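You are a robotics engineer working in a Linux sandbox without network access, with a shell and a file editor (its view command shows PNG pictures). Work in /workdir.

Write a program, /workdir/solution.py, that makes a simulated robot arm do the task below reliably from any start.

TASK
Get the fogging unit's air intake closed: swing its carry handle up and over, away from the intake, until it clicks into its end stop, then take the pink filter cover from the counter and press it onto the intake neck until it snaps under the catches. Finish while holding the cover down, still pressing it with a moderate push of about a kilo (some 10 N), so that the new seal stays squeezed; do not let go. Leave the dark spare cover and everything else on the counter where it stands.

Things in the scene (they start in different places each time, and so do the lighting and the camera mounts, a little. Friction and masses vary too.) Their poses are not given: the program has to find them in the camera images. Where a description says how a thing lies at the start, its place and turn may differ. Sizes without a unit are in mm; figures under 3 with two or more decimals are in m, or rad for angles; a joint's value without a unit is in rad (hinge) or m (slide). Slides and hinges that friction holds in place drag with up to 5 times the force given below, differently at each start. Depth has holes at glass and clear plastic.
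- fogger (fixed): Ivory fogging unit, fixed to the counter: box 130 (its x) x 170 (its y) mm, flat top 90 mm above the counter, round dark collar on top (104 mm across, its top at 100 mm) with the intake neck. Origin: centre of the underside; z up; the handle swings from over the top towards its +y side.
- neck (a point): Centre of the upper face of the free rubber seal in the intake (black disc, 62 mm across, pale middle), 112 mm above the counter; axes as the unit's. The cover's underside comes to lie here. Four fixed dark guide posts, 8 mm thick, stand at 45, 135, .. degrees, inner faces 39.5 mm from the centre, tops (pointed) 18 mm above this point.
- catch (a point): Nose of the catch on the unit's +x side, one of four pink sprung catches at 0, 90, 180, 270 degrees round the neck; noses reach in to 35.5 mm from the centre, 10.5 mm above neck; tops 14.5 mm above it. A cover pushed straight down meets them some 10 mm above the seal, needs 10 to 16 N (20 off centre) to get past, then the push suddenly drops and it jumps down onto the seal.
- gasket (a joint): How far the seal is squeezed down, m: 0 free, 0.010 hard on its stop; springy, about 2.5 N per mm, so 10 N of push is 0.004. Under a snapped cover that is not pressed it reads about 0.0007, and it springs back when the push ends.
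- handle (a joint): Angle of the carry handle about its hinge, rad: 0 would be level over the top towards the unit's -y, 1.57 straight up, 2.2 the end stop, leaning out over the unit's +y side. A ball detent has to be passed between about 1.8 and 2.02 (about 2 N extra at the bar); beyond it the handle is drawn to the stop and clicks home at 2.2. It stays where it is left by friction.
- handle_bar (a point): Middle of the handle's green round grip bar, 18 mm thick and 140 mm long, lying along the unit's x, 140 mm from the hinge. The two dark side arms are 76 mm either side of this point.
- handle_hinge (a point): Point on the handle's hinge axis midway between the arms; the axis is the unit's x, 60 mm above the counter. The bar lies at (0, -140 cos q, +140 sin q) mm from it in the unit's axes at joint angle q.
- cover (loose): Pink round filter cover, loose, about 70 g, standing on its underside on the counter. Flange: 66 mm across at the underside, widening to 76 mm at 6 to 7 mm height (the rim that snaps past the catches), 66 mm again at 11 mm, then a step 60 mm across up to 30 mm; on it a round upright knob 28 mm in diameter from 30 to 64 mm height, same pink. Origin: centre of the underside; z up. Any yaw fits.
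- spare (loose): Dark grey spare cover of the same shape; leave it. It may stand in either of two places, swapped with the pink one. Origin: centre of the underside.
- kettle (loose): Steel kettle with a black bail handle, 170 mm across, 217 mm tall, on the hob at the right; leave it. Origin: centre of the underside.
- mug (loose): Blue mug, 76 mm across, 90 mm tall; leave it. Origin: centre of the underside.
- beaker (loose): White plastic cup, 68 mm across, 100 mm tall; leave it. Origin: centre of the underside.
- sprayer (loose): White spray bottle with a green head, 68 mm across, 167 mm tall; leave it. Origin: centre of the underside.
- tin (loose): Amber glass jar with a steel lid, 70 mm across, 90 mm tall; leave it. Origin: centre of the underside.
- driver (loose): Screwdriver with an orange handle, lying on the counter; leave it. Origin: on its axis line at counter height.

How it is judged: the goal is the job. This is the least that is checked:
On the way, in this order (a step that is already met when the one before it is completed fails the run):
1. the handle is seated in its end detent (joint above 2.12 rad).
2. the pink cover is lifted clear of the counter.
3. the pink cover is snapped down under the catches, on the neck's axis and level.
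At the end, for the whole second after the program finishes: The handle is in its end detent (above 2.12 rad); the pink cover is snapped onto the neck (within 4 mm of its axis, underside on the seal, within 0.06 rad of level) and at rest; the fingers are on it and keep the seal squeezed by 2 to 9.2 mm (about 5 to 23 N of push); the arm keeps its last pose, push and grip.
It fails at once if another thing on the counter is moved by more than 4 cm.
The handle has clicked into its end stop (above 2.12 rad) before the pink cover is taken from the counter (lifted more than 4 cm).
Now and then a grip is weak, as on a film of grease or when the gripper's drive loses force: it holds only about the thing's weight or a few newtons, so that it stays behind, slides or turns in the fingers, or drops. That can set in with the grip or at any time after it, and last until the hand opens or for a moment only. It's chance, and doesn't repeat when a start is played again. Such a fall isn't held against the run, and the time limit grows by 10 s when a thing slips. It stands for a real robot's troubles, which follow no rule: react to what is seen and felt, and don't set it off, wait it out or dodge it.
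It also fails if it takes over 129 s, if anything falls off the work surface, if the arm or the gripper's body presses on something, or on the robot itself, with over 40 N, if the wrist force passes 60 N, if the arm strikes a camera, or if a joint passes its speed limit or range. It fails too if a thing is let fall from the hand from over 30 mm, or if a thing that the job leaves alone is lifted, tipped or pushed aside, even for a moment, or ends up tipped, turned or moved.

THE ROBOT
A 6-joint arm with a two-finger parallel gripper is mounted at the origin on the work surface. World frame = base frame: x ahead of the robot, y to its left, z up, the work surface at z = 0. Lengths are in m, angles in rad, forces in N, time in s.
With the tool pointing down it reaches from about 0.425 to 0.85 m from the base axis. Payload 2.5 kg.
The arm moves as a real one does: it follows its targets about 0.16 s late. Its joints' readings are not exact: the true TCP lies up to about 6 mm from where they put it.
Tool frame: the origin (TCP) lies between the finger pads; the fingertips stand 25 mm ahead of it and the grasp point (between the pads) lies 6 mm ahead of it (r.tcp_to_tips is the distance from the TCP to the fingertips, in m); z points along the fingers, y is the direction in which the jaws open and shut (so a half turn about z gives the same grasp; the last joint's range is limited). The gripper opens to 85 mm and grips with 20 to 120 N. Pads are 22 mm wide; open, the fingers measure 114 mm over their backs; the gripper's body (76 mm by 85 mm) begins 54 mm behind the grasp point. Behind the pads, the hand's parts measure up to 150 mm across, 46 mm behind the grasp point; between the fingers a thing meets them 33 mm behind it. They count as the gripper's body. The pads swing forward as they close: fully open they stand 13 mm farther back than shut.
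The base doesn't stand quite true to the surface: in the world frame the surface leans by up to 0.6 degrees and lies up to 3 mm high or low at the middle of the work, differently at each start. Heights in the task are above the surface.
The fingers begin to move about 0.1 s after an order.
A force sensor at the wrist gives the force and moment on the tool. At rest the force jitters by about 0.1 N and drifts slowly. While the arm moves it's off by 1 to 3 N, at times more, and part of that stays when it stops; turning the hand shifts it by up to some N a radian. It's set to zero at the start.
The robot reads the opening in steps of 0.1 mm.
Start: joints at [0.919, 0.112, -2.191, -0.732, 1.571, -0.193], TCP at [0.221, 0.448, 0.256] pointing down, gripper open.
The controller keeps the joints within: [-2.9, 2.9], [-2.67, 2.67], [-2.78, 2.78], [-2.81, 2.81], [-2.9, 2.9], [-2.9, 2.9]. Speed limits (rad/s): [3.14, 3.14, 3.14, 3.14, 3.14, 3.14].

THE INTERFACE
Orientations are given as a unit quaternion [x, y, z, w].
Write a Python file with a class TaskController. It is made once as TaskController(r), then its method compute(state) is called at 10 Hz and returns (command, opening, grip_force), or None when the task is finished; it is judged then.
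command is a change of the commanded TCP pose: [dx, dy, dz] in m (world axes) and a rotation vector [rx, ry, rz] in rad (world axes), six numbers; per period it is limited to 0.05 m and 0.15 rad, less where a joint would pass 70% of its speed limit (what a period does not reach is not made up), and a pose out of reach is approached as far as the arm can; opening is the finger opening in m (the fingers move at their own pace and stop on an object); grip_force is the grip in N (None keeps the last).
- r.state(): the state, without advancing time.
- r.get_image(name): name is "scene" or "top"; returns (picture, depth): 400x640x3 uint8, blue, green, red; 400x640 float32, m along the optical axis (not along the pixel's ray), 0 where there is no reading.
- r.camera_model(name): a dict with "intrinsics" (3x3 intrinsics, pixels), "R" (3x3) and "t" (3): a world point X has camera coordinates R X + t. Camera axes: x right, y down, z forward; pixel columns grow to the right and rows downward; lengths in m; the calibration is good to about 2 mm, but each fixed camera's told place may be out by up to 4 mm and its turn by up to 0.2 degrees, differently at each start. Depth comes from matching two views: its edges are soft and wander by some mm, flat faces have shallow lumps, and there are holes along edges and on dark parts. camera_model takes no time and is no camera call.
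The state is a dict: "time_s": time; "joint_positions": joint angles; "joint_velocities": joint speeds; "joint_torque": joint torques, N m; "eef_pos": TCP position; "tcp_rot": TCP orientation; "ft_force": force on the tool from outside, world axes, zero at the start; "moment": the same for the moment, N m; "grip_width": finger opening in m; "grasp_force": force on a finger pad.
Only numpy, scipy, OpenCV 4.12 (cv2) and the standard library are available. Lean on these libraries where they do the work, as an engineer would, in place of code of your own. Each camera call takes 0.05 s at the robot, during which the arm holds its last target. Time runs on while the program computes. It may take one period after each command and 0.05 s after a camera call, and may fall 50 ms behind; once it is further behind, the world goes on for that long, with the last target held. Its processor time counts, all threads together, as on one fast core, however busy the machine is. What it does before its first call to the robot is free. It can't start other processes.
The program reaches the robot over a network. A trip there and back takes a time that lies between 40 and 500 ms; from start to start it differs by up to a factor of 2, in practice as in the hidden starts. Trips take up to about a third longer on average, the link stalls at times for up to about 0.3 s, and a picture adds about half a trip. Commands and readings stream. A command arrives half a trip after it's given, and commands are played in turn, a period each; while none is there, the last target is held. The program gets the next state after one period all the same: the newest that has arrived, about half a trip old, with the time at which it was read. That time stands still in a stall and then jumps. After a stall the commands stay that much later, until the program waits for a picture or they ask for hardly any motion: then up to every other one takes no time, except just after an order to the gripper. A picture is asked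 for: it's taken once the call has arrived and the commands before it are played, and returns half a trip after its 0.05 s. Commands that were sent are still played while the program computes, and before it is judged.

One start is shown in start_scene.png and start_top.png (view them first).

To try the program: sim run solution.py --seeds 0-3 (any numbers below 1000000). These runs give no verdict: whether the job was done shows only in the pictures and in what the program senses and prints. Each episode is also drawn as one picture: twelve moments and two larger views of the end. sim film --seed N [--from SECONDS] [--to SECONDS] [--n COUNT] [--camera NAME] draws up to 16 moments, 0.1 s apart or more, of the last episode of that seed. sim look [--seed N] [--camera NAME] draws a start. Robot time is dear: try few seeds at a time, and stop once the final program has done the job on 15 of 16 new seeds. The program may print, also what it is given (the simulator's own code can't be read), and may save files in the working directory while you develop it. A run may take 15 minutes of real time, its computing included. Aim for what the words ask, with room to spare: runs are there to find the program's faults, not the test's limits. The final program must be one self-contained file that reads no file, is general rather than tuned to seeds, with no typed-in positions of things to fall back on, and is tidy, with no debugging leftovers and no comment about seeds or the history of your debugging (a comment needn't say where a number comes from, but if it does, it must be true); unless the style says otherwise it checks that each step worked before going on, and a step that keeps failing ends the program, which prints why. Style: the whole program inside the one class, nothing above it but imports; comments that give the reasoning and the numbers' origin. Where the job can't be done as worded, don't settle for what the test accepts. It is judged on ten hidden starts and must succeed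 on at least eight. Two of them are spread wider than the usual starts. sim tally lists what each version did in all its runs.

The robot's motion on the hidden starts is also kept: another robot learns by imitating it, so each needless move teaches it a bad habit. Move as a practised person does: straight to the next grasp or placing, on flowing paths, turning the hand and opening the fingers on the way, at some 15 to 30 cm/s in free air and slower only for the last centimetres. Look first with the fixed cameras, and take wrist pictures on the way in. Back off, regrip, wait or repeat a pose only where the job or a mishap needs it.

View /workdir/start_scene.png

View /workdir/start_top.png

```bash
cd /workdir; ls -la; sim --help; sim run --help; sim look --help; sim film --help; nproc; python3 -V
```

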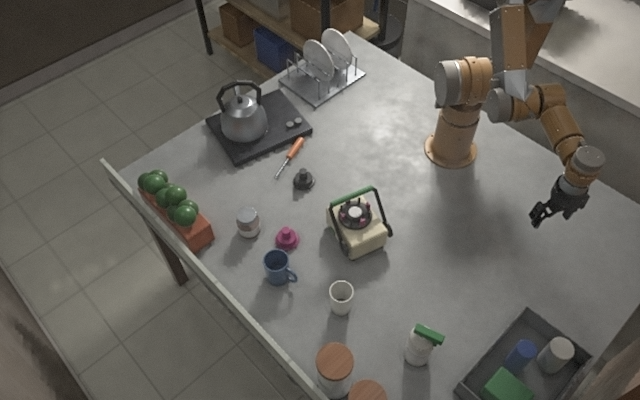

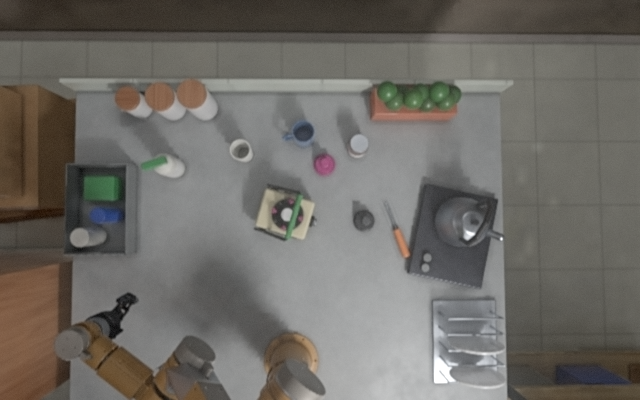

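```text
total 644
drwxr-xr-x  3 agent agent   4096 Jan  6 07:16 .
drwxr-xr-x 23 root  root    4096 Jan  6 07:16 ..
drwxr-xr-x  2 agent agent   4096 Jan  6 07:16 pics
-rw-r--r--  1 agent agent 336978 Jan  1  1970 start_scene.png
-rw-r--r--  1 agent agent 306249 Jan  1  1970 start_top.png
usage: sim [-h] {run,look,film,tally} ...

positional arguments:
  {run,look,film,tally}

options:
  -h, --help            show this help message and exit
usage: sim run [-h] [--seeds SEEDS] [--film] program

positional arguments:
  program

options:
  -h, --help     show this help message and exit
  --seeds SEEDS
  --film
usage: sim look [-h] [--seed SEED] [--camera CAMERA]

options:
  -h, --help       show this help message and exit
  --seed SEED
  --camera CAMERA
usage: sim film [-h] [--seed SEED] [--from START] [--to STOP] [--n N]
                [--camera CAMERA]

options:
  -h, --help       show this help message and exit
  --seed SEED
  --from START
  --to STOP
  --n N
  --camera CAMERA
4
Python 3.13.15
```

```bash
cd /workdir; mkdir -p data; cat > grab.py <<'E'
import numpy as np, os, time, pickle
class TaskController:
    def __init__(s,r):
        s.r=r
    def compute(s,st):
        r=s.r
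        d={'st':st}
        for n in ('scene','top'):
            d[n]=[r.get_image(n) for _ in range(3)]
            d[n+'_m']=r.camera_model(n)
            print(r.state()['time_s'])
        k=len(os.listdir('data'))
        pickle.dump(d,open('data/%d_%d.pkl'%(time.time_ns()//1000,os.getpid()),'wb'))
        print(st, d['top_m'], d['scene_m'], [a for a in dir(r) if a[0]!='_'], r.tcp_to_tips)
        return None
E
sim run grab.py --seeds 0-5; ls data pics
```

```text
seed 0: ran (3.48 s)
  peaks (forces smoothed over 0.04 s; joint_speed as a share of its limit): {'wrist_N': 0.3, 'joint_speed': 0.0}
  printed:
    1.025
    2.0833
    {'time_s': 0.0, 'joint_positions': array([ 0.91948524,  0.11654746, -2.1981188 , -0.72722495,  1.57080296,
           -0.19252761]), 'joint_velocities': array([ 1.18788564e-03, -5.15180415e-03,  4.21657929e-03, -7.12742262e-03,
           -1.92890370e-03,  9.17244700e-06]), 'joint_torque': array([-2.17381925e-02, -2.60398539e+01,  1.96414314e+01, -5.74570258e+00,
           -4.19846387e-03,  8.79421756e-03]), 'eef_pos': array([0.21889892, 0.44496247, 0.249637  ]), 'tcp_rot': array([ 0.84934028,  0.52778009, -0.00777983,  0.00295575]), 'ft_force': array([0., 0., 0.]), 'moment': array([-3.92222105e-05, -5.51869032e-04,  3.33831317e-04]), 'grasp_force': 0.0, 'grip_width': 0.08544500000000001} {'intrinsics': array([[387.09932477,   0.        , 317.49688847],
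           [  0.        , 387.09932477, 198.02624793],
           [  0.        ,   0.        ,   1.        ]]), 'R': array([[-0.00593379, -0.99997649, -0.00343608],
           [-0.99773189,  0.0061508 , -0.06703167],
           [ 0.06705123,  0.00303053, -0.99774493]]), 't': array([-0.08272686,  0.58089736,  1.2950984 ])} {'intrinsics': array([[516.88943966,   0.        , 319.88055749],
           [  0.        , 516.88943966, 200.09566402],
           [  0.        ,   0.        ,   1.        ]]), 'R': array([[-0.75642386,  0.65400372,  0.01010329],
           [ 0.53145272,  0.62353848, -0.57337402],
           [-0.38128854, -0.42834437, -0.81923144]]), 't': array([ 0.46590584, -0.18331659,  1.83723691])} ['Unreachable', 'camera_model', 'get_image', 'state', 'tcp_to_tips'] 0.025
seed 1: ran (5.02 s)
  peaks (forces smoothed over 0.04 s; joint_speed as a share of its limit): {'wrist_N': 0.03, 'joint_speed': 0.0}
  printed:
    1.6667
    3.5083
    {'time_s': 0.0, 'joint_positions': array([ 0.9195658 ,  0.11649762, -2.19107705, -0.72720447,  1.57082141,
           -0.19249368]), 'joint_velocities': array([-0.00074924,  0.00047089, -0.00152892, -0.00057033,  0.00265298,
            0.00208815]), 'joint_torque': array([-3.21779174e-01, -2.59639512e+01,  2.22810277e+01, -5.82505483e+00,
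            1.34852599e-02,  2.05173076e-02]), 'eef_pos': array([0.22062739, 0.44730135, 0.25280353]), 'tcp_rot': array([ 0.84934768,  0.5278121 , -0.00447853,  0.00169042]), 'ft_force': array([0., 0., 0.]), 'moment': array([0.00639648, 0.00426407, 0.00241026]), 'grasp_force': 0.0, 'grip_width': 0.08544500000000001} {'intrinsics': array([[387.09932477,   0.        , 317.49688847],
           [  0.        , 387.09932477, 198.02624793],
           [  0.        ,   0.        ,   1.        ]]), 'R': array([[-2.05524499e-02, -9.99788512e-01,  7.26810301e-04],
           [-9.97531431e-01,  2.04572174e-02, -6.71754885e-02],
           [ 6.71464132e-02, -2.10563698e-03, -9.97740911e-01]]), 't': array([-0.06352729,  0.57840633,  1.31615275])} {'intrinsics': array([[516.88943966,   0.        , 319.88055749],
           [  0.        , 516.88943966, 200.09566402],
           [  0.        ,   0.        ,   1.        ]]), 'R': array([[-0.74020515,  0.67230665,  0.01000574],
           [ 0.5422217 ,  0.60565009, -0.58239471],
           [-0.39760781, -0.42566623, -0.81284456]]), 't': array([ 0.45735544, -0.19725533,  1.80617434])} ['Unreachable', 'camera_model', 'get_image', 'state', 'tcp_to_tips'] 0.025
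seed 2: ran (4.02 s)
  peaks (forces smoothed over 0.04 s; joint_speed as a share of its limit): {'wrist_N': 0.3, 'joint_speed': 0.0}
  printed:
    1.1917
    2.5833
    {'time_s': 0.0, 'joint_positions': array([ 0.91950254,  0.11657255, -2.19811696, -0.72722859,  1.57079044,
           -0.1924831 ]), 'joint_velocities': array([-0.00064783, -0.00536306,  0.00856413, -0.00384011,  0.00122322,
           -0.00158532]), 'joint_torque': array([ 2.43516182e-02, -2.61559264e+01,  1.96092305e+01, -5.74337601e+00,
           -1.50546995e-03, -1.58423221e-02]), 'eef_pos': array([0.21889325, 0.44496462, 0.24962643]), 'tcp_rot': array([ 0.84934736,  0.52776854, -0.00778668,  0.00296532]), 'ft_force': array([0., 0., 0.]), 'moment': array([-9.81931621e-05,  9.29268199e-04,  7.00755064e-04]), 'grasp_force': 0.0, 'grip_width': 0.08544500000000001} {'intrinsics': array([[387.09932477,   0.        , 317.49688847],
           [  0.        , 387.09932477, 198.02624793],
           [  0.        ,   0.        ,   1.        ]]), 'R': array([[ 0.01246478, -0.99975869,  0.01808816],
           [-0.99728946, -0.01374179, -0.07228338],
           [ 0.0725145 , -0.01713814, -0.9972201 ]]), 't': array([-0.09581849,  0.57900188,  1.31558235])} {'intrinsics': array([[516.88943966,   0.        , 319.88055749],
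           [  0.        , 516.88943966, 200.09566402],
           [  0.        ,   0.        ,   1.        ]]), 'R': array([[-0.74511088,  0.66684368, -0.01137009],
           [ 0.54725384,  0.60156267, -0.58192404],
           [-0.38121255, -0.43982026, -0.81316366]]), 't': array([ 0.48470685, -0.19639428,  1.8320549 ])} ['Unreachable', 'camera_model', 'get_image', 'state', 'tcp_to_tips'] 0.025
seed 3: ran (4.85 s)
  peaks (forces smoothed over 0.04 s; joint_speed as a share of its limit): {'wrist_N': 0.03, 'joint_speed': 0.0}
  printed:
    1.6417
    3.3583
    {'time_s': 0.0, 'joint_positions': array([ 0.91942713,  0.11152845, -2.1979934 , -0.7272443 ,  1.57079719,
           -0.19250036]), 'joint_velocities': array([-0.00093108,  0.00079894,  0.00047551,  0.00100108, -0.0007141 ,
           -0.00148474]), 'joint_torque': array([ 2.52152582e-01, -3.08319242e+01,  1.94732173e+01, -5.75346796e+00,
            1.85441417e-02, -3.13661335e-03]), 'eef_pos': array([0.21915117, 0.44524472, 0.2521404 ]), 'tcp_rot': array([ 0.84937821,  0.52775344, -0.00536571,  0.00204045]), 'ft_force': array([0., 0., 0.]), 'moment': array([-0.00503559,  0.00078871,  0.00383876]), 'grasp_force': 0.0, 'grip_width': 0.08544500000000001} {'intrinsics': array([[387.09932477,   0.        , 317.49688847],
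           [  0.        , 387.09932477, 198.02624793],
           [  0.        ,   0.        ,   1.        ]]), 'R': array([[ 0.02344804, -0.99965143, -0.01213285],
           [-0.99829425, -0.02276368, -0.05376257],
           [ 0.05346765,  0.01337278, -0.99848003]]), 't': array([-0.07088056,  0.55662933,  1.32513336])} {'intrinsics': array([[516.88943966,   0.        , 319.88055749],
           [  0.        , 516.88943966, 200.09566402],
           [  0.        ,   0.        ,   1.        ]]), 'R': array([[-0.74733656,  0.66436414, -0.01040994],
           [ 0.54873546,  0.60828109, -0.57348366],
           [-0.37466981, -0.43429761, -0.81915085]]), 't': array([ 0.48621054, -0.19871261,  1.82168254])} ['Unreachable', 'camera_model', 'get_image', 'state', 'tcp_to_tips'] 0.025
seed 4: ran (4.43 s)
  peaks (forces smoothed over 0.04 s; joint_speed as a share of its limit): {'wrist_N': 0.04, 'joint_speed': 0.0}
  printed:
    1.3917
    2.9667
    {'time_s': 0.0, 'joint_positions': array([ 0.9195406 ,  0.11153077, -2.19804769, -0.72721995,  1.5708126 ,
           -0.19250123]), 'joint_velocities': array([-3.82438916e-05,  2.43694002e-04, -9.46701366e-05, -8.30223881e-05,
           -3.25772382e-04,  4.19833991e-04]), 'joint_torque': array([-1.42942116e-01, -3.04158439e+01,  1.96521526e+01, -5.78675967e+00,
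           -2.17318028e-02, -1.20348036e-02]), 'eef_pos': array([0.21908129, 0.44524948, 0.2521095 ]), 'tcp_rot': array([ 0.84934787,  0.52780184, -0.00540617,  0.00204794]), 'ft_force': array([0., 0., 0.]), 'moment': array([ 0.00089328, -0.00167072,  0.00781815]), 'grasp_force': 0.0, 'grip_width': 0.08544500000000001} {'intrinsics': array([[387.09932477,   0.        , 317.49688847],
           [  0.        , 387.09932477, 198.02624793],
           [  0.        ,   0.        ,   1.        ]]), 'R': array([[ 0.01455648, -0.99979003, -0.01442224],
           [-0.99705105, -0.01342666, -0.07555751],
           [ 0.07534801,  0.01547957, -0.99703714]]), 't': array([-0.0704515 ,  0.58618318,  1.3175831 ])} {'intrinsics': array([[516.88943966,   0.        , 319.88055749],
           [  0.        , 516.88943966, 200.09566402],
           [  0.        ,   0.        ,   1.        ]]), 'R': array([[-0.73342091,  0.67977352, -0.00131203],
           [ 0.54638128,  0.58835092, -0.59607944],
           [-0.40442708, -0.43789399, -0.8029244 ]]), 't': array([ 0.4404063 , -0.18732589,  1.85014341])} ['Unreachable', 'camera_model', 'get_image', 'state', 'tcp_to_tips'] 0.025
seed 5: ran (3.63 s)
  peaks (forces smoothed over 0.04 s; joint_speed as a share of its limit): {'wrist_N': 0.03, 'joint_speed': 0.0}
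  printed:
    1.1333
    2.2
    {'time_s': 0.0, 'joint_positions': array([ 0.91952007,  0.11151832, -2.19107746, -0.72719154,  1.57082257,
           -0.19251748]), 'joint_velocities': array([ 0.0006751 ,  0.0023527 , -0.00069702, -0.00223198,  0.00065169,
           -0.00014388]), 'joint_torque': array([-3.94087596e-02, -3.08906846e+01,  2.21336286e+01, -5.83074495e+00,
           -2.98391026e-02,  1.02781015e-02]), 'eef_pos': array([0.22082635, 0.44752585, 0.2552385 ]), 'tcp_rot': array([ 8.49360923e-01,  5.27807459e-01, -2.15807493e-03,  8.06905463e-04]), 'ft_force': array([0., 0., 0.]), 'moment': array([-0.00752412, -0.00264632, -0.00064191]), 'grasp_force': 0.0, 'grip_width': 0.08544500000000001} {'intrinsics': array([[387.09932477,   0.        , 317.49688847],
           [  0.        , 387.09932477, 198.02624793],
           [  0.        ,   0.        ,   1.        ]]), 'R': array([[-0.01479438, -0.99985976,  0.0078475 ],
           [-0.99802398,  0.01428698, -0.06118837],
           [ 0.06106767, -0.00873724, -0.99809539]]), 't': array([-0.07624892,  0.56919765,  1.3078247 ])} {'intrinsics': array([[516.88943966,   0.        , 319.88055749],
           [  0.        , 516.88943966, 200.09566402],
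           [  0.        ,   0.        ,   1.        ]]), 'R': array([[-0.772925  ,  0.63420661,  0.01920742],
           [ 0.51070147,  0.63979953, -0.57431748],
           [-0.37652484, -0.43409508, -0.8184073 ]]), 't': array([ 0.50009827, -0.16665215,  1.81717301])} ['Unreachable', 'camera_model', 'get_image', 'state', 'tcp_to_tips'] 0.025
6 run
data:
1799219801889061_865.pkl
1799219802091626_868.pkl
1799219802566482_869.pkl
1799219802763390_864.pkl
1799219807601574_1845.pkl
1799219807995190_1842.pkl

pics:
```

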